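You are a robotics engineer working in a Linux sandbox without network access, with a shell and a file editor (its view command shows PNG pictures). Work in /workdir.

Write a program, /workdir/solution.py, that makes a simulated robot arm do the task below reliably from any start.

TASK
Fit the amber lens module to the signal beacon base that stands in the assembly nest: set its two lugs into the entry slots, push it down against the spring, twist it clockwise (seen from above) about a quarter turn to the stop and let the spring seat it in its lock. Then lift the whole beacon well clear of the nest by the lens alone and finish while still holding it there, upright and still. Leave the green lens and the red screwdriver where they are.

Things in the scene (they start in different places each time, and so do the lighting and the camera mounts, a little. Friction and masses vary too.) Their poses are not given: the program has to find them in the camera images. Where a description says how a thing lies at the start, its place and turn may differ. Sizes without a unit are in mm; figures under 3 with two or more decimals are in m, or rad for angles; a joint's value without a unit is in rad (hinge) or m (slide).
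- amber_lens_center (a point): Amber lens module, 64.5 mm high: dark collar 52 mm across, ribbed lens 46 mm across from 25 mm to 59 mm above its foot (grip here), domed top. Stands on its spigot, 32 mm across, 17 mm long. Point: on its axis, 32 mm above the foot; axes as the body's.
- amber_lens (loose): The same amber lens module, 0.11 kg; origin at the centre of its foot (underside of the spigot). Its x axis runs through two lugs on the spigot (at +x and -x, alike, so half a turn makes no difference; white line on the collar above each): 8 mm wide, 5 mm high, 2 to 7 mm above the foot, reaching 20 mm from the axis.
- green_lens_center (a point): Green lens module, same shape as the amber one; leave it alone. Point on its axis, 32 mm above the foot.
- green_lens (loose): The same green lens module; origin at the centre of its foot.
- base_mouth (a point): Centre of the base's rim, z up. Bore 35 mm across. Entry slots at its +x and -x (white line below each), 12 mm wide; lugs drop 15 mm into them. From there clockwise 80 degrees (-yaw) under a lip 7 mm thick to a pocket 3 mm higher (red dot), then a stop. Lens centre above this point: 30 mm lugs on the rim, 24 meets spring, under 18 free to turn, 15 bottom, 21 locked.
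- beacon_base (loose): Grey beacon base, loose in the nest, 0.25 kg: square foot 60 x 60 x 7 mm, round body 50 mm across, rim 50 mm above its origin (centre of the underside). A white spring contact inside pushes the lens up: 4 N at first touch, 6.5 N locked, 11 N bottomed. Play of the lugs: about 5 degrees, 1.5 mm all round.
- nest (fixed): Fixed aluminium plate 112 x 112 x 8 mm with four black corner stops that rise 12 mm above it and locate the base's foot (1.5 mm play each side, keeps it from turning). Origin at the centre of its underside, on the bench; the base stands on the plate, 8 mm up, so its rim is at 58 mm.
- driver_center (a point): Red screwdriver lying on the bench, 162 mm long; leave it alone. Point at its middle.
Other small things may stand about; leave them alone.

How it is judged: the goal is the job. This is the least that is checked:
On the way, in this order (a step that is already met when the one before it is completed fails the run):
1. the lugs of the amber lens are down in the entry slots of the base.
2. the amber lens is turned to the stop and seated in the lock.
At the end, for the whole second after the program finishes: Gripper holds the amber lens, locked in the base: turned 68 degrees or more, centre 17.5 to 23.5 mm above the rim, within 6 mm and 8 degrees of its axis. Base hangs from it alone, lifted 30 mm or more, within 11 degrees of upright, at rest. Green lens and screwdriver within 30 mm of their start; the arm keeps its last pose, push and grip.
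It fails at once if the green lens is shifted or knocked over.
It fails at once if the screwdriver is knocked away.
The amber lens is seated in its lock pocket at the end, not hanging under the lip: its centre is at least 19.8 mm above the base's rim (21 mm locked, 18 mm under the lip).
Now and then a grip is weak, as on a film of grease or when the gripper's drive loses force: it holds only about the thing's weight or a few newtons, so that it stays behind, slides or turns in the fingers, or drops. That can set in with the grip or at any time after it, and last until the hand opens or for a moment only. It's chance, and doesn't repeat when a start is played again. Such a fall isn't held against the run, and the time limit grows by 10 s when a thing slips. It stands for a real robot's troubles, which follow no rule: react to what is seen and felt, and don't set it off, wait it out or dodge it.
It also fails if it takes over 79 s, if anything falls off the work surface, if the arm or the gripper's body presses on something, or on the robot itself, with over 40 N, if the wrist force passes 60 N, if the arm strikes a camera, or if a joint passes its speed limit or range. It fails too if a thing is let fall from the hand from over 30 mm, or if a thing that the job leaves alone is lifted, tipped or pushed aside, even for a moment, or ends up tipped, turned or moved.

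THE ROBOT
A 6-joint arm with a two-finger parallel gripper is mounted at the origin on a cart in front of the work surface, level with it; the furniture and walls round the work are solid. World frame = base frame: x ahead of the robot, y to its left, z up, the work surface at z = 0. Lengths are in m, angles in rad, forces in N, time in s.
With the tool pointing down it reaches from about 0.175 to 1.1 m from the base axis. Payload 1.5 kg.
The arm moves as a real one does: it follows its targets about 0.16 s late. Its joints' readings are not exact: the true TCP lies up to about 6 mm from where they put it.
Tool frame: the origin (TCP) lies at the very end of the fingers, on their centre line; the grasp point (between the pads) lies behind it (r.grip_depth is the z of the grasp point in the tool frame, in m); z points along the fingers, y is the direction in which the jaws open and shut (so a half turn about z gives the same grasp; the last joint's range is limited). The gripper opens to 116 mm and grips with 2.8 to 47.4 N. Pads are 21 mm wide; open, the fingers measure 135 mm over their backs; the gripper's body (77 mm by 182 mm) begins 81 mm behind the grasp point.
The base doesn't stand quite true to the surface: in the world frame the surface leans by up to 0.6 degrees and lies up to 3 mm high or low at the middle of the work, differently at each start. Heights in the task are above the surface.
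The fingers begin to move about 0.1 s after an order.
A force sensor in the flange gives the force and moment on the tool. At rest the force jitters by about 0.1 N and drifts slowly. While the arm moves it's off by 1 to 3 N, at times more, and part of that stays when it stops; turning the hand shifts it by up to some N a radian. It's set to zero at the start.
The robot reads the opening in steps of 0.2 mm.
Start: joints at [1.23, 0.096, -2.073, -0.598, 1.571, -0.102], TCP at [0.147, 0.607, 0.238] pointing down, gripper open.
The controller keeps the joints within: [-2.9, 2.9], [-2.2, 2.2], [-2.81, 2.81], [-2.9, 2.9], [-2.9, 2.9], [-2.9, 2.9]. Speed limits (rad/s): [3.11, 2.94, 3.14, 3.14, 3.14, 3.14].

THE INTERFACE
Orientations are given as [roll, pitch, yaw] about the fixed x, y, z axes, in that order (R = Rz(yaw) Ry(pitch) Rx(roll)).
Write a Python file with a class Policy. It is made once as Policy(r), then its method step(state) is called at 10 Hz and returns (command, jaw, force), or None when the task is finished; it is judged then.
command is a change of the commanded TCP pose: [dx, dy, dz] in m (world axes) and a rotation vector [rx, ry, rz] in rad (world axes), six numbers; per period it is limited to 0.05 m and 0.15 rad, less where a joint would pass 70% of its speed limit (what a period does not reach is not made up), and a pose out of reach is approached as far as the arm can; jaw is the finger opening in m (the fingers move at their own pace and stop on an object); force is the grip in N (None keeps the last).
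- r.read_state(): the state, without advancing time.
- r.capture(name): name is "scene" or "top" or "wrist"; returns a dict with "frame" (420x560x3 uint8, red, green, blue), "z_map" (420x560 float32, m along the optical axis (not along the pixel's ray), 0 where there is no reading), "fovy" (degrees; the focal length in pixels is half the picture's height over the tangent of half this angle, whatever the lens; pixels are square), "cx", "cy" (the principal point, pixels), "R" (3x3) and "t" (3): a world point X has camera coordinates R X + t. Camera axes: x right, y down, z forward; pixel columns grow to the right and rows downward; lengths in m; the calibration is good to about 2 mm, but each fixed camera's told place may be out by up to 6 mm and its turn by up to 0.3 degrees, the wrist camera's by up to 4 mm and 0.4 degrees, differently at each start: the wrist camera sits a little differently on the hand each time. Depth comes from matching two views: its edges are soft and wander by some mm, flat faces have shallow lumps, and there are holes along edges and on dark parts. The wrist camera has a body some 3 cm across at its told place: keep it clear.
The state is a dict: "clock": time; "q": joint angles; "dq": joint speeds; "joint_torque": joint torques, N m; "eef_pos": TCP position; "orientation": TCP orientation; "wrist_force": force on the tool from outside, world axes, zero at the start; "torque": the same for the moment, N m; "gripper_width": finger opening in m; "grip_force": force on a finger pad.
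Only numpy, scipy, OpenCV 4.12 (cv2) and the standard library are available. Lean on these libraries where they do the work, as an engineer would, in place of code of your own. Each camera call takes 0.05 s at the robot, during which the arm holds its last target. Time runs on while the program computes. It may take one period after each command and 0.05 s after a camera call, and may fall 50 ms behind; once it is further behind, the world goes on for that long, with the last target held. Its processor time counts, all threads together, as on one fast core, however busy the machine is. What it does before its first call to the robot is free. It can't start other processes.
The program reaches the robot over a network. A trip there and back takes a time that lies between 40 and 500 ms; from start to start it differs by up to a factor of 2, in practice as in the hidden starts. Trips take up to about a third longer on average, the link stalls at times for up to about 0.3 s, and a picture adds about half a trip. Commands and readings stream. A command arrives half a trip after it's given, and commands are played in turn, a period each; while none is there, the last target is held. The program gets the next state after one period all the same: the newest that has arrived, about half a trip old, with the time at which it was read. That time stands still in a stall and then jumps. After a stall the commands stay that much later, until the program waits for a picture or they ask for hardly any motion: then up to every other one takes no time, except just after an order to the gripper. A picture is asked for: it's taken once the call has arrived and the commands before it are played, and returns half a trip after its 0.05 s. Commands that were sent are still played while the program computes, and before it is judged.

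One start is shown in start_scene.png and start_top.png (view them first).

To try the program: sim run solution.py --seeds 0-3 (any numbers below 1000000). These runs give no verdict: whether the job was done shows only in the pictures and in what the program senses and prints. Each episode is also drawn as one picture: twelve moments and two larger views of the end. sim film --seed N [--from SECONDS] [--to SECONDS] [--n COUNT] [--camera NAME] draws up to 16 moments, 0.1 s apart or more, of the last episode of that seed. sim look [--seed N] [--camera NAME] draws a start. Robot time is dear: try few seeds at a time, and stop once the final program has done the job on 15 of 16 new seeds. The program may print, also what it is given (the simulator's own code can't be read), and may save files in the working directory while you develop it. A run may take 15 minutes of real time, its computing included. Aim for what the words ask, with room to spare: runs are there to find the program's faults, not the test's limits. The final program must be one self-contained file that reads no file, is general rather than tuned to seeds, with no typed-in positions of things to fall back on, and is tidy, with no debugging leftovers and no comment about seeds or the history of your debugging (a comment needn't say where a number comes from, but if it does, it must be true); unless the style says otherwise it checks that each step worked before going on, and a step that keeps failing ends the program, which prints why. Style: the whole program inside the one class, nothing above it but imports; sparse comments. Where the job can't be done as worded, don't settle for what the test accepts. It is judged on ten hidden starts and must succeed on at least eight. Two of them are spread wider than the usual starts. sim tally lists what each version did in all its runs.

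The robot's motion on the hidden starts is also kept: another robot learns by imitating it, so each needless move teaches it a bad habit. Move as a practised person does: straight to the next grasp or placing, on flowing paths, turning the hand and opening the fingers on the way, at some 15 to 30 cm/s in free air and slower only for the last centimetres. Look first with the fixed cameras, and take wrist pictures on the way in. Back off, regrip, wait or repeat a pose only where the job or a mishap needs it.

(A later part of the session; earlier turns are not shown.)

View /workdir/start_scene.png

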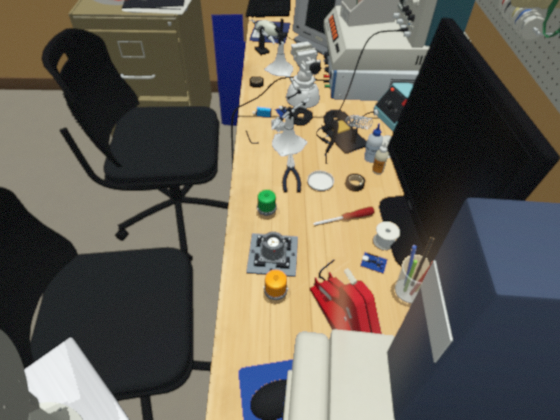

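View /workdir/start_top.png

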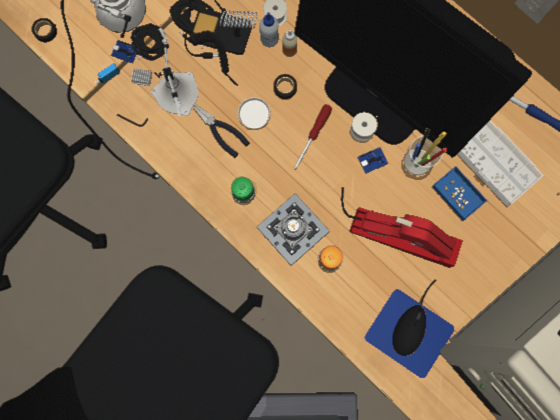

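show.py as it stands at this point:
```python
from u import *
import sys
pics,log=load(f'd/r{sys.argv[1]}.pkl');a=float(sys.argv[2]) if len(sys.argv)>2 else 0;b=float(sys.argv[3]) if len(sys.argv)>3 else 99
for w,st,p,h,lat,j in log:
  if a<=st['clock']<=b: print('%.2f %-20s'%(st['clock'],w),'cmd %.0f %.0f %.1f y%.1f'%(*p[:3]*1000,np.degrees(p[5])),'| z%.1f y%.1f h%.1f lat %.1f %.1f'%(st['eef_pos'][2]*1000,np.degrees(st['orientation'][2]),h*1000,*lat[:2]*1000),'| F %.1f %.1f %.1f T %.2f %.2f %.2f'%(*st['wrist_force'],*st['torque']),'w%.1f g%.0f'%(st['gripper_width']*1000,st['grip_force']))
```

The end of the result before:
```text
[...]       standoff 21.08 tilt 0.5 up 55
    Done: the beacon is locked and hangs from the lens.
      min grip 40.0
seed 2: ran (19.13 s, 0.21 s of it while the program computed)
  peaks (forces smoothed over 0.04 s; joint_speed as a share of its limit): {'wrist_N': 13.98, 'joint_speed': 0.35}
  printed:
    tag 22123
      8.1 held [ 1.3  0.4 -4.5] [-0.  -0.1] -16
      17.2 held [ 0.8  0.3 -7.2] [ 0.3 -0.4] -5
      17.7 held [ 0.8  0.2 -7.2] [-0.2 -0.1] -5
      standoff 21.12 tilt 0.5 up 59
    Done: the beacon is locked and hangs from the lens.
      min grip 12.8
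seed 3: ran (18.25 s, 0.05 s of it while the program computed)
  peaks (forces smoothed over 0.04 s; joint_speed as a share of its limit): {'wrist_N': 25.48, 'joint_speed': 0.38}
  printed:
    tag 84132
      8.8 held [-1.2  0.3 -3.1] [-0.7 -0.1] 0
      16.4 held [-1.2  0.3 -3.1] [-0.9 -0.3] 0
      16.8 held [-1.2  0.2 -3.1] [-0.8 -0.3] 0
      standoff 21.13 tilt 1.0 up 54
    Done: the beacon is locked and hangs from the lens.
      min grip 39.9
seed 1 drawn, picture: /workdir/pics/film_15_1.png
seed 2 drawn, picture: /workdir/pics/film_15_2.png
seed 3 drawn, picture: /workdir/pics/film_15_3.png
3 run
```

```bash
cd /workdir; python3 show.py 22123 4.9 16 | sed 's/  */ /g';  python3 show.py 50729 9.3 16.5| sed 's/  */ /g' | awk 'NR%2'; python3 show.py 84132 10 16| sed 's/  */ /g' | awk 'NR%2'
```

```text
4.92 grasp/glide cmd 692 172 41.6 y-49.7 | z97.2 y-49.6 h40.5 lat 84.5 166.6 | F -4.3 -0.2 0.7 T -0.02 -0.04 -0.03 w78.1 g0
5.03 grasp/glide cmd 692 172 34.7 y-49.7 | z94.0 y-49.7 h37.3 lat 83.8 166.5 | F -4.4 -0.2 -0.3 T -0.03 -0.02 -0.03 w78.1 g0
5.12 grasp/glide cmd 692 172 31.2 y-49.7 | z86.7 y-49.8 h30.0 lat 85.2 166.7 | F -4.3 -1.4 0.2 T -0.02 -0.05 -0.04 w78.1 g0
5.22 grasp/glide cmd 692 172 30.2 y-49.7 | z74.0 y-49.9 h17.3 lat 86.3 166.9 | F -4.3 -0.4 -0.4 T -0.02 -0.03 -0.03 w78.1 g0
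5.33 grasp/hold cmd 692 172 30.2 y-49.7 | z59.4 y-50.0 h2.7 lat 86.6 167.1 | F -3.8 -0.1 -0.3 T -0.03 -0.04 -0.03 w78.1 g0
5.42 grasp/hold cmd 692 172 30.2 y-49.7 | z46.9 y-49.9 h-9.9 lat 86.3 168.3 | F -4.8 0.9 -0.0 T -0.04 -0.04 -0.04 w78.1 g0
5.53 grasp/hold cmd 692 172 30.2 y-49.7 | z38.3 y-49.8 h-18.4 lat 85.9 169.5 | F -6.0 -0.0 -0.4 T -0.02 -0.05 -0.05 w78.1 g0
5.62 grasp/hold cmd 692 172 30.2 y-49.7 | z33.8 y-49.7 h-22.9 lat 85.9 170.4 | F -4.5 -0.3 0.2 T -0.03 -0.04 -0.03 w78.1 g0
5.72 grasp/hold cmd 692 172 30.2 y-49.7 | z32.5 y-49.7 h-24.2 lat 86.1 170.9 | F -4.1 -0.6 0.7 T -0.02 -0.02 -0.03 w77.9 g0
5.83 grasp/hold cmd 692 172 30.2 y-49.7 | z32.7 y-49.7 h-24.1 lat 86.4 171.4 | F -4.4 -0.7 0.9 T -0.03 -0.04 -0.03 w68.8 g0
5.92 grasp/hold cmd 692 172 30.2 y-49.7 | z32.8 y-49.7 h-23.9 lat 86.5 171.8 | F -5.3 -0.8 1.0 T -0.03 -0.04 -0.04 w56.2 g0
6.03 insert/glide cmd 692 172 31.5 y-49.7 | z32.4 y-49.7 h-24.3 lat 85.9 172.0 | F -3.5 -0.3 1.8 T -0.06 -0.19 -0.04 w45.4 g40
6.12 insert/glide cmd 692 172 36.5 y-49.7 | z32.4 y-49.7 h-24.3 lat 85.9 172.0 | F -3.2 -0.9 4.4 T -0.17 -0.29 -0.04 w45.4 g40
6.22 insert/glide cmd 692 172 46.5 y-49.7 | z32.2 y-49.7 h-24.5 lat 85.6 172.0 | F -3.8 0.5 2.1 T 0.09 -0.21 -0.03 w45.4 g23
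6.33 insert/glide cmd 692 172 60.2 y-49.7 | z31.3 y-49.7 h-25.4 lat 84.3 171.8 | F -3.1 -0.4 1.3 T 0.09 -0.19 -0.02 w45.7 g13
6.42 insert/glide cmd 692 172 75.0 y-49.7 | z30.7 y-49.7 h-26.1 lat 83.4 171.6 | F -3.5 -0.4 1.1 T 0.06 -0.20 -0.03 w45.7 g13
6.53 insert/glide cmd 691 170 88.4 y-49.7 | z30.4 y-49.7 h-26.3 lat 83.0 171.6 | F -3.9 -0.6 1.0 T 0.07 -0.20 -0.03 w45.7 g13
6.62 insert/glide cmd 687 162 97.9 y-49.6 | z30.9 y-49.7 h-25.8 lat 81.8 171.4 | F -4.7 -0.9 -1.8 T -0.02 -0.05 -0.03 w45.7 g13
6.72 insert/glide cmd 680 148 102.8 y-49.5 | z37.8 y-49.7 h-18.9 lat 80.3 171.1 | F -3.5 1.2 -3.0 T -0.03 -0.04 -0.04 w45.7 g13
6.83 insert/glide cmd 671 130 104.4 y-49.4 | z51.9 y-49.7 h-4.8 lat 81.0 171.3 | F -3.0 0.0 -0.6 T -0.02 -0.06 -0.04 w45.7 g13
6.92 insert/glide cmd 661 110 105.0 y-49.3 | z67.6 y-49.6 h10.9 lat 81.2 171.3 | F -3.8 -0.4 0.3 T -0.01 -0.07 -0.04 w45.7 g13
7.03 insert/glide cmd 652 91 105.6 y-49.2 | z82.9 y-49.4 h26.2 lat 81.2 170.9 | F -4.1 1.3 -1.7 T 0.03 -0.04 -0.04 w45.7 g13
7.12 insert/glide cmd 643 73 106.1 y-49.1 | z96.0 y-49.3 h39.2 lat 80.9 165.7 | F -2.5 1.0 -0.2 T 0.05 -0.09 -0.04 w45.7 g13
7.22 insert/glide cmd 636 60 106.5 y-49.0 | z102.5 y-49.3 h45.8 lat 75.5 153.4 | F -3.9 0.5 -0.8 T 0.03 -0.08 -0.04 w45.7 g13
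7.33 insert/glide cmd 633 53 106.7 y-49.0 | z103.6 y-49.3 h46.9 lat 65.5 135.7 | F -5.5 0.6 -1.2 T -0.00 -0.07 -0.05 w45.7 g13
7.42 insert/glide cmd 632 52 106.7 y-48.9 | z102.9 y-49.3 h46.2 lat 54.1 115.8 | F -5.1 -2.1 -2.1 T -0.01 -0.04 -0.03 w45.7 g13
7.53 insert/glide cmd 632 52 106.7 y-48.9 | z103.8 y-49.3 h47.0 lat 44.9 95.9 | F -3.0 0.1 0.3 T -0.03 -0.04 -0.03 w45.7 g13
7.62 insert/enter/glide cmd 631 49 106.4 y-49.0 | z104.9 y-49.2 h51.0 lat 37.0 76.0 | F -4.3 -1.0 -0.8 T -0.06 -0.04 -0.04 w45.7 g13
8.22 insert/enter/glide cmd 626 39 105.6 y-49.1 | z106.5 y-48.9 h50.9 lat 24.0 48.6 | F -4.3 -0.4 -0.9 T -0.01 -0.05 -0.04 w45.7 g13
8.32 insert/enter/glide cmd 619 27 104.3 y-49.3 | z106.4 y-48.9 h50.8 lat 23.8 48.6 | F -4.2 -0.3 -1.1 T -0.02 -0.05 -0.03 w45.7 g13
8.42 insert/enter/glide cmd 612 14 102.9 y-49.4 | z106.3 y-48.9 h50.7 lat 23.7 48.6 | F -4.2 -0.3 -1.1 T -0.02 -0.05 -0.04 w45.7 g13
8.52 insert/enter/glide cmd 608 6 101.0 y-49.5 | z106.6 y-48.9 h51.0 lat 23.6 48.3 | F -3.9 -0.5 -0.9 T 0.00 -0.06 -0.03 w45.7 g13
8.62 insert/enter/glide cmd 607 3 98.4 y-49.5 | z106.9 y-48.9 h51.3 lat 22.9 45.7 | F -4.5 -0.4 -1.8 T 0.03 -0.07 -0.03 w45.7 g13
8.72 insert/enter/glide cmd 607 3 95.4 y-49.5 | z106.2 y-49.0 h50.7 lat 19.3 38.7 | F -3.6 0.1 -2.4 T 0.03 -0.08 -0.03 w45.7 g13
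8.82 insert/enter/glide cmd 607 3 93.0 y-49.5 | z104.9 y-49.1 h49.5 lat 13.2 27.5 | F -3.8 -0.9 -1.1 T -0.01 -0.05 -0.03 w45.7 g13
8.92 insert/enter/glide cmd 607 3 92.2 y-49.5 | z103.3 y-49.4 h48.1 lat 6.4 15.2 | F -4.7 -0.5 -1.7 T -0.05 -0.03 -0.03 w45.7 g13
9.02 insert/enter/glide cmd 607 3 92.1 y-49.5 | z101.6 y-49.6 h46.5 lat 1.3 5.5 | F -5.9 -1.1 -0.7 T -0.08 -0.02 -0.04 w45.7 g13
9.12 insert/enter/creep cmd 607 3 91.1 y-49.5 | z100.0 y-49.7 h44.9 lat -1.0 0.6 | F -4.5 -0.3 -0.6 T -0.08 -0.01 -0.03 w45.7 g13
9.22 insert/enter/creep cmd 607 3 90.1 y-49.5 | z100.0 y-49.6 h44.9 lat -0.4 -0.5 | F -4.4 -0.6 -1.6 T -0.03 -0.04 -0.03 w45.7 g13
9.32 insert/enter/creep cmd 607 3 89.1 y-49.5 | z97.6 y-49.6 h42.6 lat -0.2 -0.5 | F -4.8 -0.6 -1.0 T -0.03 -0.05 -0.04 w45.7 g13
9.42 insert/enter/creep cmd 607 3 88.2 y-49.5 | z94.5 y-49.6 h39.4 lat -1.0 -0.5 | F -5.1 -0.3 -1.0 T -0.03 -0.03 -0.04 w45.7 g13
9.52 insert/enter/creep cmd 607 3 87.3 y-49.5 | z92.8 y-49.5 h37.7 lat -1.5 -0.4 | F -5.0 -0.9 -0.7 T -0.02 -0.03 -0.04 w45.7 g13
9.62 insert/enter/creep cmd 607 3 86.4 y-49.5 | z91.9 y-49.5 h36.8 lat -1.5 -0.4 | F -4.9 -0.6 -0.8 T -0.03 -0.03 -0.03 w45.7 g13
9.72 insert/enter/creep cmd 607 3 85.5 y-49.5 | z90.8 y-49.5 h35.8 lat -1.4 -0.5 | F -4.0 -0.6 0.0 T -0.04 -0.03 -0.03 w45.7 g13
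9.82 insert/enter/creep cmd 607 3 84.6 y-49.5 | z89.7 y-49.5 h34.6 lat -1.5 -0.5 | F -5.0 -0.4 -1.4 T -0.03 -0.03 -0.03 w45.7 g13
9.92 insert/enter/creep cmd 607 3 83.7 y-49.5 | z88.6 y-49.5 h33.5 lat -1.5 -0.5 | F -4.7 -1.0 -1.3 T -0.02 -0.04 -0.03 w45.7 g13
10.02 insert/enter/creep cmd 607 3 82.8 y-49.5 | z87.5 y-49.5 h32.4 lat -1.5 -0.5 | F -4.8 -0.4 -1.0 T -0.03 -0.04 -0.04 w45.7 g13
10.12 insert/enter/creep cmd 607 3 81.9 y-49.5 | z86.4 y-49.5 h31.3 lat -1.5 -0.5 | F -4.1 -0.8 -1.7 T -0.03 -0.06 -0.04 w45.7 g13
10.22 insert/enter/creep cmd 607 3 81.0 y-49.5 | z85.3 y-49.5 h30.2 lat -1.5 -0.5 | F -4.4 -0.6 -1.1 T -0.02 -0.05 -0.03 w45.7 g13
10.32 insert/enter/creep cmd 607 3 80.1 y-49.5 | z84.2 y-49.5 h29.1 lat -1.5 -0.5 | F -4.0 -0.5 -1.9 T -0.03 -0.05 -0.03 w45.7 g13
10.42 lock/press/glide cmd 607 3 79.5 y-49.5 | z83.1 y-49.6 h28.0 lat -1.5 -0.5 | F -4.6 -0.4 -0.8 T -0.02 -0.09 -0.03 w45.7 g13
10.52 lock/press/glide cmd 607 3 77.6 y-49.5 | z82.0 y-49.6 h26.9 lat -1.5 -0.5 | F -4.2 -0.3 -1.3 T -0.02 -0.10 -0.03 w45.7 g13
10.62 lock/press/glide cmd 607 3 75.1 y-49.5 | z80.9 y-49.6 h25.8 lat -1.6 -0.5 | F -4.1 -0.5 -1.1 T -0.00 -0.11 -0.03 w45.7 g13
10.72 lock/press/glide cmd 607 3 72.9 y-49.5 | z79.8 y-49.7 h24.7 lat -1.6 -0.5 | F -3.5 0.3 -1.0 T -0.04 -0.08 -0.03 w45.7 g13
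10.82 lock/press/glide cmd 607 4 71.7 y-49.5 | z79.0 y-49.6 h23.9 lat -1.3 0.1 | F -4.4 -1.4 1.0 T -0.10 0.03 -0.03 w45.7 g13
10.92 lock/press/glide cmd 607 4 71.4 y-49.5 | z78.5 y-49.6 h23.4 lat -0.4 0.5 | F -5.0 -1.4 1.7 T -0.11 0.07 -0.03 w45.7 g13
11.02 lock/press/hold cmd 607 4 71.4 y-49.5 | z77.0 y-49.5 h21.9 lat 0.0 0.8 | F -5.1 -1.5 1.6 T -0.12 0.06 -0.02 w45.7 g13
11.12 lock/press/hold cmd 607 4 71.4 y-49.5 | z75.1 y-49.5 h20.0 lat 0.6 0.9 | F -6.9 -1.3 4.9 T -0.28 0.39 -0.03 w45.7 g13
11.22 lock/press/hold cmd 607 4 71.4 y-49.5 | z73.0 y-49.6 h17.9 lat 1.0 0.8 | F -7.6 -1.7 7.1 T -0.42 0.63 -0.03 w45.7 g13
11.32 lock/twist/glide cmd 607 3 71.4 y-51.1 | z71.5 y-49.6 h16.4 lat 1.4 0.8 | F -8.1 -1.9 8.3 T -0.40 0.72 -0.04 w45.7 g13
11.42 lock/twist/glide cmd 607 3 71.4 y-55.8 | z70.8 y-49.6 h15.7 lat 1.6 0.8 | F -7.9 -1.8 8.5 T -0.40 0.76 -0.04 w45.7 g13
11.52 lock/twist/glide cmd 607 3 71.4 y-62.1 | z70.7 y-49.6 h15.6 lat 1.7 0.7 | F -8.3 -2.3 8.5 T -0.42 0.80 -0.04 w45.9 g13
11.62 lock/twist/glide cmd 607 3 71.4 y-68.4 | z70.7 y-49.6 h15.6 lat 1.7 0.8 | F -8.5 -2.2 8.3 T -0.45 0.83 -0.04 w45.9 g13
11.72 lock/twist/glide cmd 608 3 71.4 y-74.8 | z70.8 y-49.8 h15.7 lat 1.8 0.7 | F -8.0 -2.6 8.5 T -0.53 0.80 -0.02 w45.9 g13
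11.82 lock/twist/glide cmd 608 3 71.4 y-81.1 | z70.8 y-51.2 h15.7 lat 1.8 0.7 | F -7.3 -3.6 8.3 T -0.69 0.71 -0.00 w45.7 g13
11.92 lock/twist/glide cmd 608 3 71.4 y-87.4 | z70.8 y-54.7 h15.7 lat 1.7 0.7 | F -7.5 -2.4 7.9 T -0.59 0.65 0.01 w45.7 g13
12.02 lock/twist/glide cmd 608 3 71.4 y-93.7 | z70.8 y-59.9 h15.7 lat 1.6 0.7 | F -7.3 -1.6 6.6 T -0.41 0.53 0.01 w45.7 g13
12.12 lock/twist/glide cmd 608 3 71.4 y-100.0 | z70.8 y-65.9 h15.7 lat 1.4 0.6 | F -6.5 -0.8 3.0 T -0.39 0.42 0.01 w45.4 g41
12.22 lock/twist/glide cmd 608 3 71.4 y-106.3 | z70.7 y-72.0 h15.6 lat 1.2 0.7 | F -3.6 -0.2 -1.0 T -0.18 0.01 0.03 w45.4 g41
12.32 lock/twist/glide cmd 608 3 71.4 y-112.6 | z70.6 y-78.3 h15.5 lat 1.0 0.7 | F -6.0 0.3 -2.6 T -0.16 0.34 0.05 w45.4 g41
12.42 lock/twist/glide cmd 608 3 71.4 y-118.9 | z70.6 y-84.6 h15.5 lat 0.8 0.7 | F -6.6 1.0 -3.2 T -0.18 0.40 0.08 w45.4 g41
12.52 lock/twist/glide cmd 609 3 71.4 y-125.2 | z70.6 y-90.8 h15.5 lat 0.7 0.7 | F -5.2 -1.0 -4.5 T -0.29 0.37 0.07 w45.4 g41
12.62 lock/twist/glide cmd 609 3 71.4 y-129.9 | z70.6 y-97.1 h15.5 lat 0.5 0.7 | F -5.7 -0.4 -2.8 T -0.30 0.30 0.07 w45.4 g41
12.72 lock/twist/glide cmd 609 3 71.4 y-131.5 | z70.6 y-103.4 h15.5 lat 0.4 0.8 | F -5.4 0.6 -2.7 T -0.31 0.45 0.08 w45.4 g41
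12.82 lock/twist/glide cmd 609 3 71.4 y-131.5 | z70.6 y-109.7 h15.5 lat 0.2 0.9 | F -6.6 1.8 -2.2 T -0.37 0.52 0.09 w45.4 g41
12.92 lock/twist/creep cmd 609 3 71.4 y-132.3 | z70.6 y-116.0 h15.5 lat 0.1 1.0 | F -7.1 1.2 -2.5 T -0.39 0.46 0.09 w45.4 g41
13.02 lock/twist/creep cmd 609 3 71.4 y-133.1 | z70.6 y-122.0 h15.5 lat 0.1 1.1 | F -5.6 1.6 -2.8 T -0.36 0.40 0.08 w45.4 g41
13.12 lock/twist/creep cmd 609 3 71.4 y-133.9 | z70.6 y-126.9 h15.5 lat -0.0 1.2 | F -6.1 1.6 -1.6 T -0.33 0.59 0.09 w45.4 g41
13.22 lock/twist/creep cmd 609 3 71.4 y-134.7 | z70.6 y-129.6 h15.5 lat -0.1 1.2 | F -6.7 1.4 -1.5 T -0.34 0.65 0.08 w45.4 g41
13.32 lock/twist/creep cmd 609 3 71.4 y-135.5 | z70.7 y-130.8 h15.5 lat -0.1 1.2 | F -6.4 2.1 0.0 T -0.39 0.70 0.08 w45.4 g41
13.42 lock/twist/creep cmd 609 3 71.4 y-136.3 | z70.8 y-131.7 h15.7 lat -0.1 0.9 | F -6.2 2.6 -2.4 T -0.04 0.51 0.09 w45.4 g41
13.52 lock/twist/creep cmd 609 3 71.4 y-137.1 | z71.8 y-132.6 h16.7 lat 0.2 -0.1 | F -6.7 4.5 -1.0 T 0.27 0.71 0.06 w45.4 g41
13.62 lock/twist/creep cmd 609 3 71.4 y-137.9 | z72.9 y-133.5 h17.8 lat 0.2 -1.1 | F -4.3 5.0 -0.5 T 0.41 0.37 0.04 w45.4 g41
13.72 lock/twist/creep cmd 609 3 71.4 y-138.7 | z73.4 y-134.3 h18.3 lat -0.1 -1.9 | F -3.9 5.9 -0.1 T 0.66 0.24 0.05 w45.4 g41
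13.82 lock/twist/creep cmd 609 3 71.4 y-139.4 | z73.2 y-135.1 h18.1 lat -1.0 -2.7 | F -2.4 5.1 -1.0 T 0.50 -0.10 0.03 w45.4 g41
13.92 lock/twist/creep cmd 609 3 71.4 y-140.2 | z73.2 y-136.0 h18.2 lat -1.2 -3.1 | F -2.4 5.7 -2.0 T 0.54 -0.05 0.04 w45.4 g41
14.02 lock/twist/creep cmd 609 3 71.4 y-141.0 | z73.2 y-136.8 h18.1 lat -1.3 -3.4 | F -3.3 4.5 -1.8 T 0.41 -0.09 0.05 w45.4 g41
14.12 lock/twist/creep cmd 609 3 71.4 y-141.8 | z73.1 y-137.6 h18.1 lat -1.4 -3.5 | F -2.4 4.9 -1.6 T 0.28 -0.12 0.05 w45.4 g41
14.22 lock/twist/creep cmd 609 3 71.4 y-142.6 | z73.1 y-138.4 h18.1 lat -1.5 -3.6 | F -2.5 4.4 -1.4 T 0.15 -0.12 0.04 w45.4 g41
14.32 lock/twist/creep cmd 609 3 71.4 y-143.4 | z73.1 y-139.2 h18.1 lat -1.5 -3.7 | F -2.7 4.6 -0.8 T 0.05 -0.03 0.04 w45.4 g41
14.42 lock/twist/creep cmd 609 3 71.4 y-144.2 | z73.1 y-140.0 h18.1 lat -1.5 -3.6 | F -2.6 3.5 -0.9 T -0.03 -0.01 0.05 w45.4 g41
14.52 lock/twist/creep cmd 609 3 71.4 y-145.0 | z73.1 y-140.8 h18.1 lat -1.5 -3.6 | F -3.2 3.6 -1.2 T 0.04 0.03 0.07 w45.4 g41
14.62 lock/twist/creep cmd 609 3 71.4 y-145.8 | z73.0 y-141.6 h18.0 lat -1.5 -3.6 | F -4.5 5.6 4.0 T 0.32 0.31 0.09 w45.4 g41
14.72 lock/twist/creep cmd 609 3 71.4 y-146.6 | z72.3 y-142.5 h17.3 lat -1.7 -3.5 | F -2.5 5.6 6.4 T 0.47 0.00 0.08 w45.4 g41
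14.82 lock/twist/creep cmd 609 3 71.4 y-147.4 | z71.5 y-143.3 h16.5 lat -2.0 -3.4 | F -4.0 5.9 7.3 T 0.63 0.02 0.09 w45.4 g41
14.92 lock/twist/creep cmd 609 3 71.4 y-148.1 | z71.0 y-144.1 h15.9 lat -2.1 -3.3 | F -4.5 6.9 8.6 T 0.83 0.14 0.12 w45.4 g41
15.02 lock/twist/creep/hold cmd 609 3 71.4 y-148.1 | z70.5 y-144.9 h15.4 lat -2.3 -3.3 | F -4.8 7.9 9.6 T 1.06 0.23 0.14 w45.4 g41
15.12 lock/twist/creep/hold cmd 609 3 71.4 y-148.1 | z70.0 y-145.7 h14.9 lat -2.5 -3.2 | F -5.1 7.9 11.3 T 0.95 0.19 0.22 w45.4 g41
15.22 lock/twist/glide cmd 609 3 71.4 y-143.9 | z69.8 y-146.5 h14.7 lat -2.4 -2.9 | F -5.3 6.1 12.4 T 0.55 0.42 0.29 w45.4 g41
15.32 lift/glide cmd 609 3 72.3 y-143.9 | z69.7 y-147.2 h14.7 lat -2.3 -2.6 | F -5.0 6.4 14.0 T 0.63 0.35 0.34 w45.4 g41
15.42 lift/glide cmd 609 3 74.9 y-143.9 | z69.7 y-147.9 h14.7 lat -2.1 -2.1 | F -5.7 7.3 13.6 T 0.92 0.76 0.30 w45.4 g41
15.52 lift/glide cmd 609 3 78.4 y-143.9 | z69.7 y-148.2 h14.7 lat -1.9 -1.9 | F -6.9 6.7 13.5 T 0.80 0.86 0.27 w45.4 g41
15.62 lift/glide cmd 609 3 81.9 y-143.9 | z69.8 y-147.9 h14.7 lat -1.8 -1.7 | F -6.0 5.1 10.9 T 0.44 0.70 0.13 w45.4 g41
15.72 lift/glide cmd 609 3 85.4 y-143.9 | z69.8 y-146.0 h14.8 lat -1.7 -1.7 | F -4.1 3.7 8.0 T 0.17 0.31 0.03 w45.4 g41
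15.82 lift/glide cmd 609 3 89.5 y-143.9 | z69.9 y-144.9 h14.8 lat -1.6 -1.8 | F -4.4 4.2 7.9 T 0.05 0.19 0.02 w45.4 g41
15.92 lift/glide cmd 609 3 96.3 y-143.9 | z70.5 y-144.6 h15.4 lat -1.6 -1.8 | F -2.8 4.3 7.4 T -0.11 -0.25 0.01 w45.4 g41
9.39 insert/enter/creep cmd 698 37 89.4 y6.3 | z93.7 y6.3 h36.5 lat -1.5 0.2 | F -8.3 0.4 -1.1 T -0.02 0.03 -0.02 w45.4 g40
9.59 insert/enter/creep cmd 698 37 87.6 y6.3 | z92.0 y6.3 h34.8 lat -0.9 0.1 | F -7.9 0.5 -0.4 T -0.02 0.02 -0.01 w45.4 g40
9.79 insert/enter/creep cmd 698 37 85.8 y6.3 | z89.6 y6.3 h32.4 lat -0.8 0.1 | F -8.2 -0.2 -0.1 T -0.02 0.02 -0.03 w45.4 g40
9.99 insert/enter/creep cmd 698 37 84.0 y6.3 | z87.7 y6.3 h30.5 lat -0.5 0.1 | F -8.7 -0.2 -1.5 T -0.02 0.04 -0.03 w45.4 g40
10.19 insert/enter/creep cmd 698 37 82.2 y6.3 | z86.5 y6.3 h29.3 lat 0.6 0.1 | F -7.4 0.3 -0.5 T -0.01 0.02 -0.02 w45.4 g40
10.39 lock/press/glide cmd 698 37 79.7 y6.3 | z84.6 y6.3 h27.4 lat 0.7 0.0 | F -7.7 -0.2 -1.0 T -0.02 0.02 -0.01 w45.4 g40
10.59 lock/press/glide cmd 698 37 75.0 y6.3 | z82.9 y6.3 h25.7 lat 1.0 0.0 | F -7.5 0.2 -1.0 T -0.03 0.03 -0.01 w45.4 g40
10.79 lock/press/glide cmd 698 37 73.5 y6.3 | z81.8 y6.3 h24.6 lat 1.9 -0.0 | F -8.3 -0.0 -0.3 T -0.06 0.19 -0.03 w45.4 g40
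10.99 lock/press/hold cmd 698 37 73.5 y6.3 | z79.0 y6.3 h21.8 lat 3.0 0.2 | F -9.1 -1.2 4.6 T -0.30 0.51 -0.02 w45.4 g40
11.19 lock/press/hold cmd 698 37 73.5 y6.3 | z76.0 y6.3 h18.8 lat 2.7 0.3 | F -6.5 -0.6 6.6 T -0.23 -0.21 -0.03 w45.4 g40
11.39 lock/press/hold cmd 698 37 73.5 y6.3 | z75.7 y6.3 h18.5 lat 2.6 0.3 | F -5.8 -0.8 6.5 T -0.19 -0.28 -0.02 w45.4 g40
11.59 lock/press/hold cmd 698 37 73.5 y6.3 | z75.4 y6.3 h18.2 lat 2.1 0.3 | F -5.9 -0.6 6.9 T -0.05 -0.37 -0.03 w45.4 g40
11.79 lock/press/hold cmd 698 37 73.5 y6.3 | z75.0 y6.3 h17.8 lat 1.6 0.4 | F -5.7 -0.5 6.9 T -0.05 -0.36 -0.04 w45.4 g40
11.99 lock/press/hold cmd 698 37 73.5 y6.3 | z74.7 y6.3 h17.5 lat 1.2 0.4 | F -5.2 -1.1 7.5 T -0.05 -0.37 -0.02 w45.4 g40
12.19 lock/press/hold cmd 698 37 73.5 y6.3 | z74.6 y6.3 h17.4 lat 1.1 0.4 | F -5.7 -0.6 7.6 T -0.04 -0.37 -0.02 w45.4 g40
12.39 lock/twist/glide cmd 698 37 73.5 y4.7 | z74.6 y6.3 h17.4 lat 1.1 0.3 | F -5.6 -0.8 7.4 T -0.03 -0.33 -0.04 w45.4 g40
13.01 lock/twist/glide cmd 698 37 73.5 y-6.3 | z74.6 y6.3 h17.4 lat 1.1 0.3 | F -6.1 -0.8 7.6 T -0.03 -0.32 -0.02 w45.4 g40
13.21 lock/twist/glide cmd 698 37 73.5 y-18.9 | z74.6 y5.7 h17.4 lat 1.1 0.4 | F -7.0 -0.4 8.8 T -0.06 -0.14 -0.03 w45.4 g40
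13.41 lock/twist/glide cmd 698 37 73.5 y-31.5 | z74.5 y-1.3 h17.3 lat 1.0 0.4 | F -8.7 -0.4 6.6 T -0.10 0.08 -0.02 w45.4 g40
13.61 lock/twist/glide cmd 698 36 73.5 y-44.1 | z74.5 y-13.1 h17.3 lat 0.9 0.4 | F -9.4 0.6 4.3 T -0.10 0.11 -0.02 w45.4 g40
13.81 lock/twist/glide cmd 699 36 73.5 y-56.7 | z74.2 y-25.6 h17.1 lat 0.8 0.5 | F -9.2 1.8 7.5 T -0.09 0.06 -0.07 w45.4 g40
14.01 lock/twist/glide cmd 699 36 73.5 y-69.3 | z74.0 y-38.2 h16.8 lat 0.4 0.6 | F -9.6 3.3 8.0 T -0.09 -0.00 -0.09 w45.4 g40
14.21 lock/twist/glide cmd 699 36 73.5 y-75.7 | z73.6 y-50.8 h16.4 lat -0.2 0.5 | F -10.3 5.8 9.5 T -0.03 0.02 -0.11 w45.4 g40
14.40 lock/twist/creep cmd 699 36 73.5 y-76.5 | z73.2 y-62.9 h16.0 lat -0.7 0.4 | F -10.2 7.8 9.5 T -0.01 -0.07 -0.14 w45.4 g40
14.61 lock/twist/creep cmd 699 36 73.5 y-78.1 | z73.2 y-72.8 h16.0 lat -0.7 0.3 | F -6.3 8.5 8.8 T -0.13 -0.75 -0.14 w45.4 g40
14.81 lock/twist/creep cmd 699 36 73.5 y-79.7 | z73.1 y-75.6 h16.0 lat -0.8 0.2 | F -7.2 8.0 9.2 T -0.16 -0.55 -0.13 w45.4 g40
15.01 lock/twist/creep cmd 699 36 73.5 y-81.2 | z73.0 y-77.1 h15.8 lat -1.0 0.2 | F -7.9 7.6 10.1 T -0.17 -0.42 -0.11 w45.4 g40
15.21 lock/twist/creep cmd 699 36 73.5 y-82.8 | z72.9 y-78.7 h15.7 lat -1.2 0.2 | F -8.0 7.7 9.5 T -0.20 -0.45 -0.11 w45.4 g40
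15.41 lock/twist/creep cmd 699 36 73.5 y-84.4 | z73.0 y-80.3 h15.9 lat -1.0 0.2 | F -7.2 7.3 8.2 T -0.42 -0.47 -0.10 w45.4 g40
15.61 lock/twist/creep cmd 699 36 73.5 y-86.0 | z72.9 y-81.9 h15.8 lat -0.6 0.0 | F -8.3 6.8 8.7 T -0.56 -0.31 -0.08 w45.4 g40
15.81 lift/glide cmd 699 36 74.3 y-80.0 | z72.9 y-83.4 h15.7 lat -0.5 0.0 | F -8.3 7.0 8.7 T -0.70 -0.26 0.12 w45.4 g40
16.01 lift/glide cmd 699 36 80.5 y-80.0 | z72.9 y-84.8 h15.8 lat -0.3 -0.2 | F -8.8 5.1 8.5 T -0.98 -0.30 0.28 w45.4 g40
16.21 lift/glide cmd 699 36 87.5 y-80.0 | z73.1 y-81.4 h16.0 lat -0.1 -0.1 | F -10.5 8.6 8.4 T -0.17 0.09 -0.19 w45.4 g40
16.41 lift/glide cmd 699 36 98.4 y-80.0 | z73.8 y-80.3 h16.7 lat 0.2 0.4 | F -9.3 7.2 8.1 T -0.44 -0.18 -0.19 w45.4 g40
10.07 insert/enter/creep cmd 516 -18 85.9 y137.5 | z90.4 y137.5 h36.8 lat 0.1 -0.5 | F -1.5 1.2 -2.0 T 0.00 0.06 0.02 w45.4 g40
10.28 insert/enter/creep cmd 517 -18 84.3 y137.5 | z87.1 y137.5 h33.6 lat -0.9 -0.3 | F -2.2 -0.7 -1.2 T -0.01 0.06 0.02 w45.4 g40
10.47 insert/enter/creep cmd 517 -18 82.6 y137.5 | z85.2 y137.5 h31.6 lat -1.1 -0.3 | F -3.0 -0.1 -2.0 T -0.01 0.06 0.02 w45.4 g40
10.68 insert/enter/creep cmd 517 -18 81.0 y137.5 | z83.4 y137.5 h29.9 lat -1.2 -0.3 | F -2.5 0.2 -2.0 T -0.01 0.05 0.02 w45.4 g40
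10.88 lock/press/glide cmd 517 -18 78.5 y137.5 | z81.6 y137.5 h28.1 lat -1.1 -0.3 | F -2.1 -0.0 -1.5 T -0.00 0.05 0.02 w45.4 g40
11.08 lock/press/glide cmd 517 -18 73.5 y137.5 | z79.6 y137.5 h26.1 lat -1.1 -0.3 | F -1.7 0.6 -2.0 T 0.00 0.05 0.01 w45.4 g40
11.28 lock/press/glide cmd 517 -18 70.1 y137.5 | z77.8 y137.4 h24.3 lat -0.6 -0.4 | F -2.2 -0.0 -2.2 T 0.00 0.04 0.02 w45.4 g40
11.47 lock/press/hold cmd 517 -18 69.9 y137.5 | z74.5 y137.4 h21.0 lat 0.2 -0.6 | F -4.0 0.6 3.9 T -0.02 0.32 0.02 w45.4 g40
11.68 lock/twist/glide cmd 517 -18 69.9 y135.9 | z69.9 y137.4 h16.3 lat 0.5 -0.7 | F -4.2 0.0 8.2 T -0.02 0.46 0.01 w45.4 g40
11.88 lock/twist/glide cmd 517 -18 69.9 y124.9 | z68.4 y137.3 h14.8 lat 1.3 -0.9 | F -8.1 1.4 18.8 T 0.06 1.42 -0.02 w45.4 g40
12.08 lock/twist/glide cmd 517 -18 69.9 y112.3 | z68.4 y137.0 h14.9 lat 1.4 -0.9 | F -6.0 1.2 15.0 T 0.03 0.94 0.06 w45.4 g40
12.28 lock/twist/glide cmd 517 -18 69.9 y99.7 | z68.5 y131.7 h14.9 lat 1.4 -0.7 | F -3.4 -0.1 15.2 T -0.25 0.45 0.06 w45.4 g40
12.48 lock/twist/glide cmd 518 -17 69.9 y87.1 | z68.5 y119.9 h14.9 lat 1.2 -0.5 | F -3.3 0.1 16.7 T -0.22 0.66 0.06 w45.4 g40
12.68 lock/twist/glide cmd 518 -17 69.9 y74.5 | z68.5 y107.9 h15.0 lat 1.1 -0.5 | F -0.7 -0.9 19.1 T -0.48 0.21 0.07 w45.4 g40
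12.88 lock/twist/glide cmd 518 -17 69.9 y61.9 | z68.5 y95.3 h15.0 lat 0.8 -0.4 | F -0.5 -1.9 22.7 T -0.52 0.23 0.08 w45.4 g40
13.08 lock/twist/glide cmd 518 -17 69.9 y55.5 | z68.5 y82.2 h15.0 lat -0.2 -0.1 | F -0.3 -2.3 21.0 T -0.42 0.21 0.07 w45.4 g40
13.28 lock/twist/creep cmd 518 -17 69.9 y54.7 | z68.5 y69.6 h15.0 lat -1.1 0.3 | F -0.4 -3.5 19.7 T -0.35 0.24 0.05 w45.4 g40
13.48 lock/twist/creep cmd 518 -17 69.9 y53.1 | z68.5 y59.1 h15.0 lat -1.8 0.7 | F 2.4 -2.8 16.2 T -0.39 -0.13 0.05 w45.4 g40
13.68 lock/twist/creep cmd 518 -17 69.9 y51.5 | z68.6 y55.6 h15.0 lat -2.0 0.6 | F 2.8 -2.9 13.1 T -0.45 -0.38 0.06 w45.4 g40
13.88 lock/twist/creep cmd 518 -17 69.9 y50.0 | z68.6 y54.0 h15.1 lat -2.0 0.5 | F 3.8 -4.1 9.1 T -0.73 -0.80 0.11 w45.4 g40
14.08 lock/twist/creep cmd 518 -17 69.9 y48.4 | z68.8 y52.4 h15.2 lat -1.8 0.3 | F 3.5 -4.7 7.3 T -1.02 -0.92 0.15 w45.4 g40
14.28 lock/twist/creep cmd 518 -17 69.9 y46.8 | z69.1 y50.9 h15.6 lat -1.4 0.2 | F 4.4 -6.0 6.6 T -1.20 -0.88 0.16 w45.4 g40
14.47 lift/glide cmd 518 -17 70.7 y52.8 | z69.3 y49.4 h15.7 lat -1.2 0.1 | F 3.9 -7.2 5.6 T -1.36 -0.84 0.34 w45.4 g40
14.68 lift/glide cmd 518 -17 76.9 y52.8 | z69.4 y47.8 h15.9 lat -0.9 -0.1 | F 3.4 -7.2 4.2 T -1.48 -0.94 0.45 w45.4 g40
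14.88 lift/glide cmd 518 -17 83.9 y52.8 | z69.6 y50.6 h16.0 lat -0.5 0.0 | F 1.6 -2.8 9.0 T -0.40 -0.31 0.02 w45.4 g40
15.08 lift/glide cmd 518 -17 94.8 y52.8 | z69.6 y52.4 h16.1 lat -0.5 0.1 | F -0.8 -1.7 7.7 T -0.02 0.09 -0.02 w45.4 g40
15.28 lift/glide cmd 518 -17 117.3 y52.8 | z74.2 y52.6 h20.6 lat -1.1 0.1 | F 3.1 -2.8 3.7 T -0.40 -0.76 0.04 w45.4 g40
15.47 lift/glide cmd 517 -17 129.7 y52.8 | z80.1 y52.7 h26.6 lat -3.9 1.1 | F 3.4 -1.2 -7.2 T -0.13 -0.81 0.11 w45.4 g40
15.68 lift/hold cmd 517 -17 129.9 y52.8 | z97.9 y52.8 h44.4 lat -2.0 1.2 | F 1.7 -0.6 -5.6 T 0.01 0.00 -0.01 w45.4 g40
15.88 cmd 517 -17 129.9 y52.8 | z121.3 y52.8 h74.6 lat 0.6 0.9 | F 0.2 -1.4 -4.9 T -0.00 -0.00 -0.00 w45.4 g40
```

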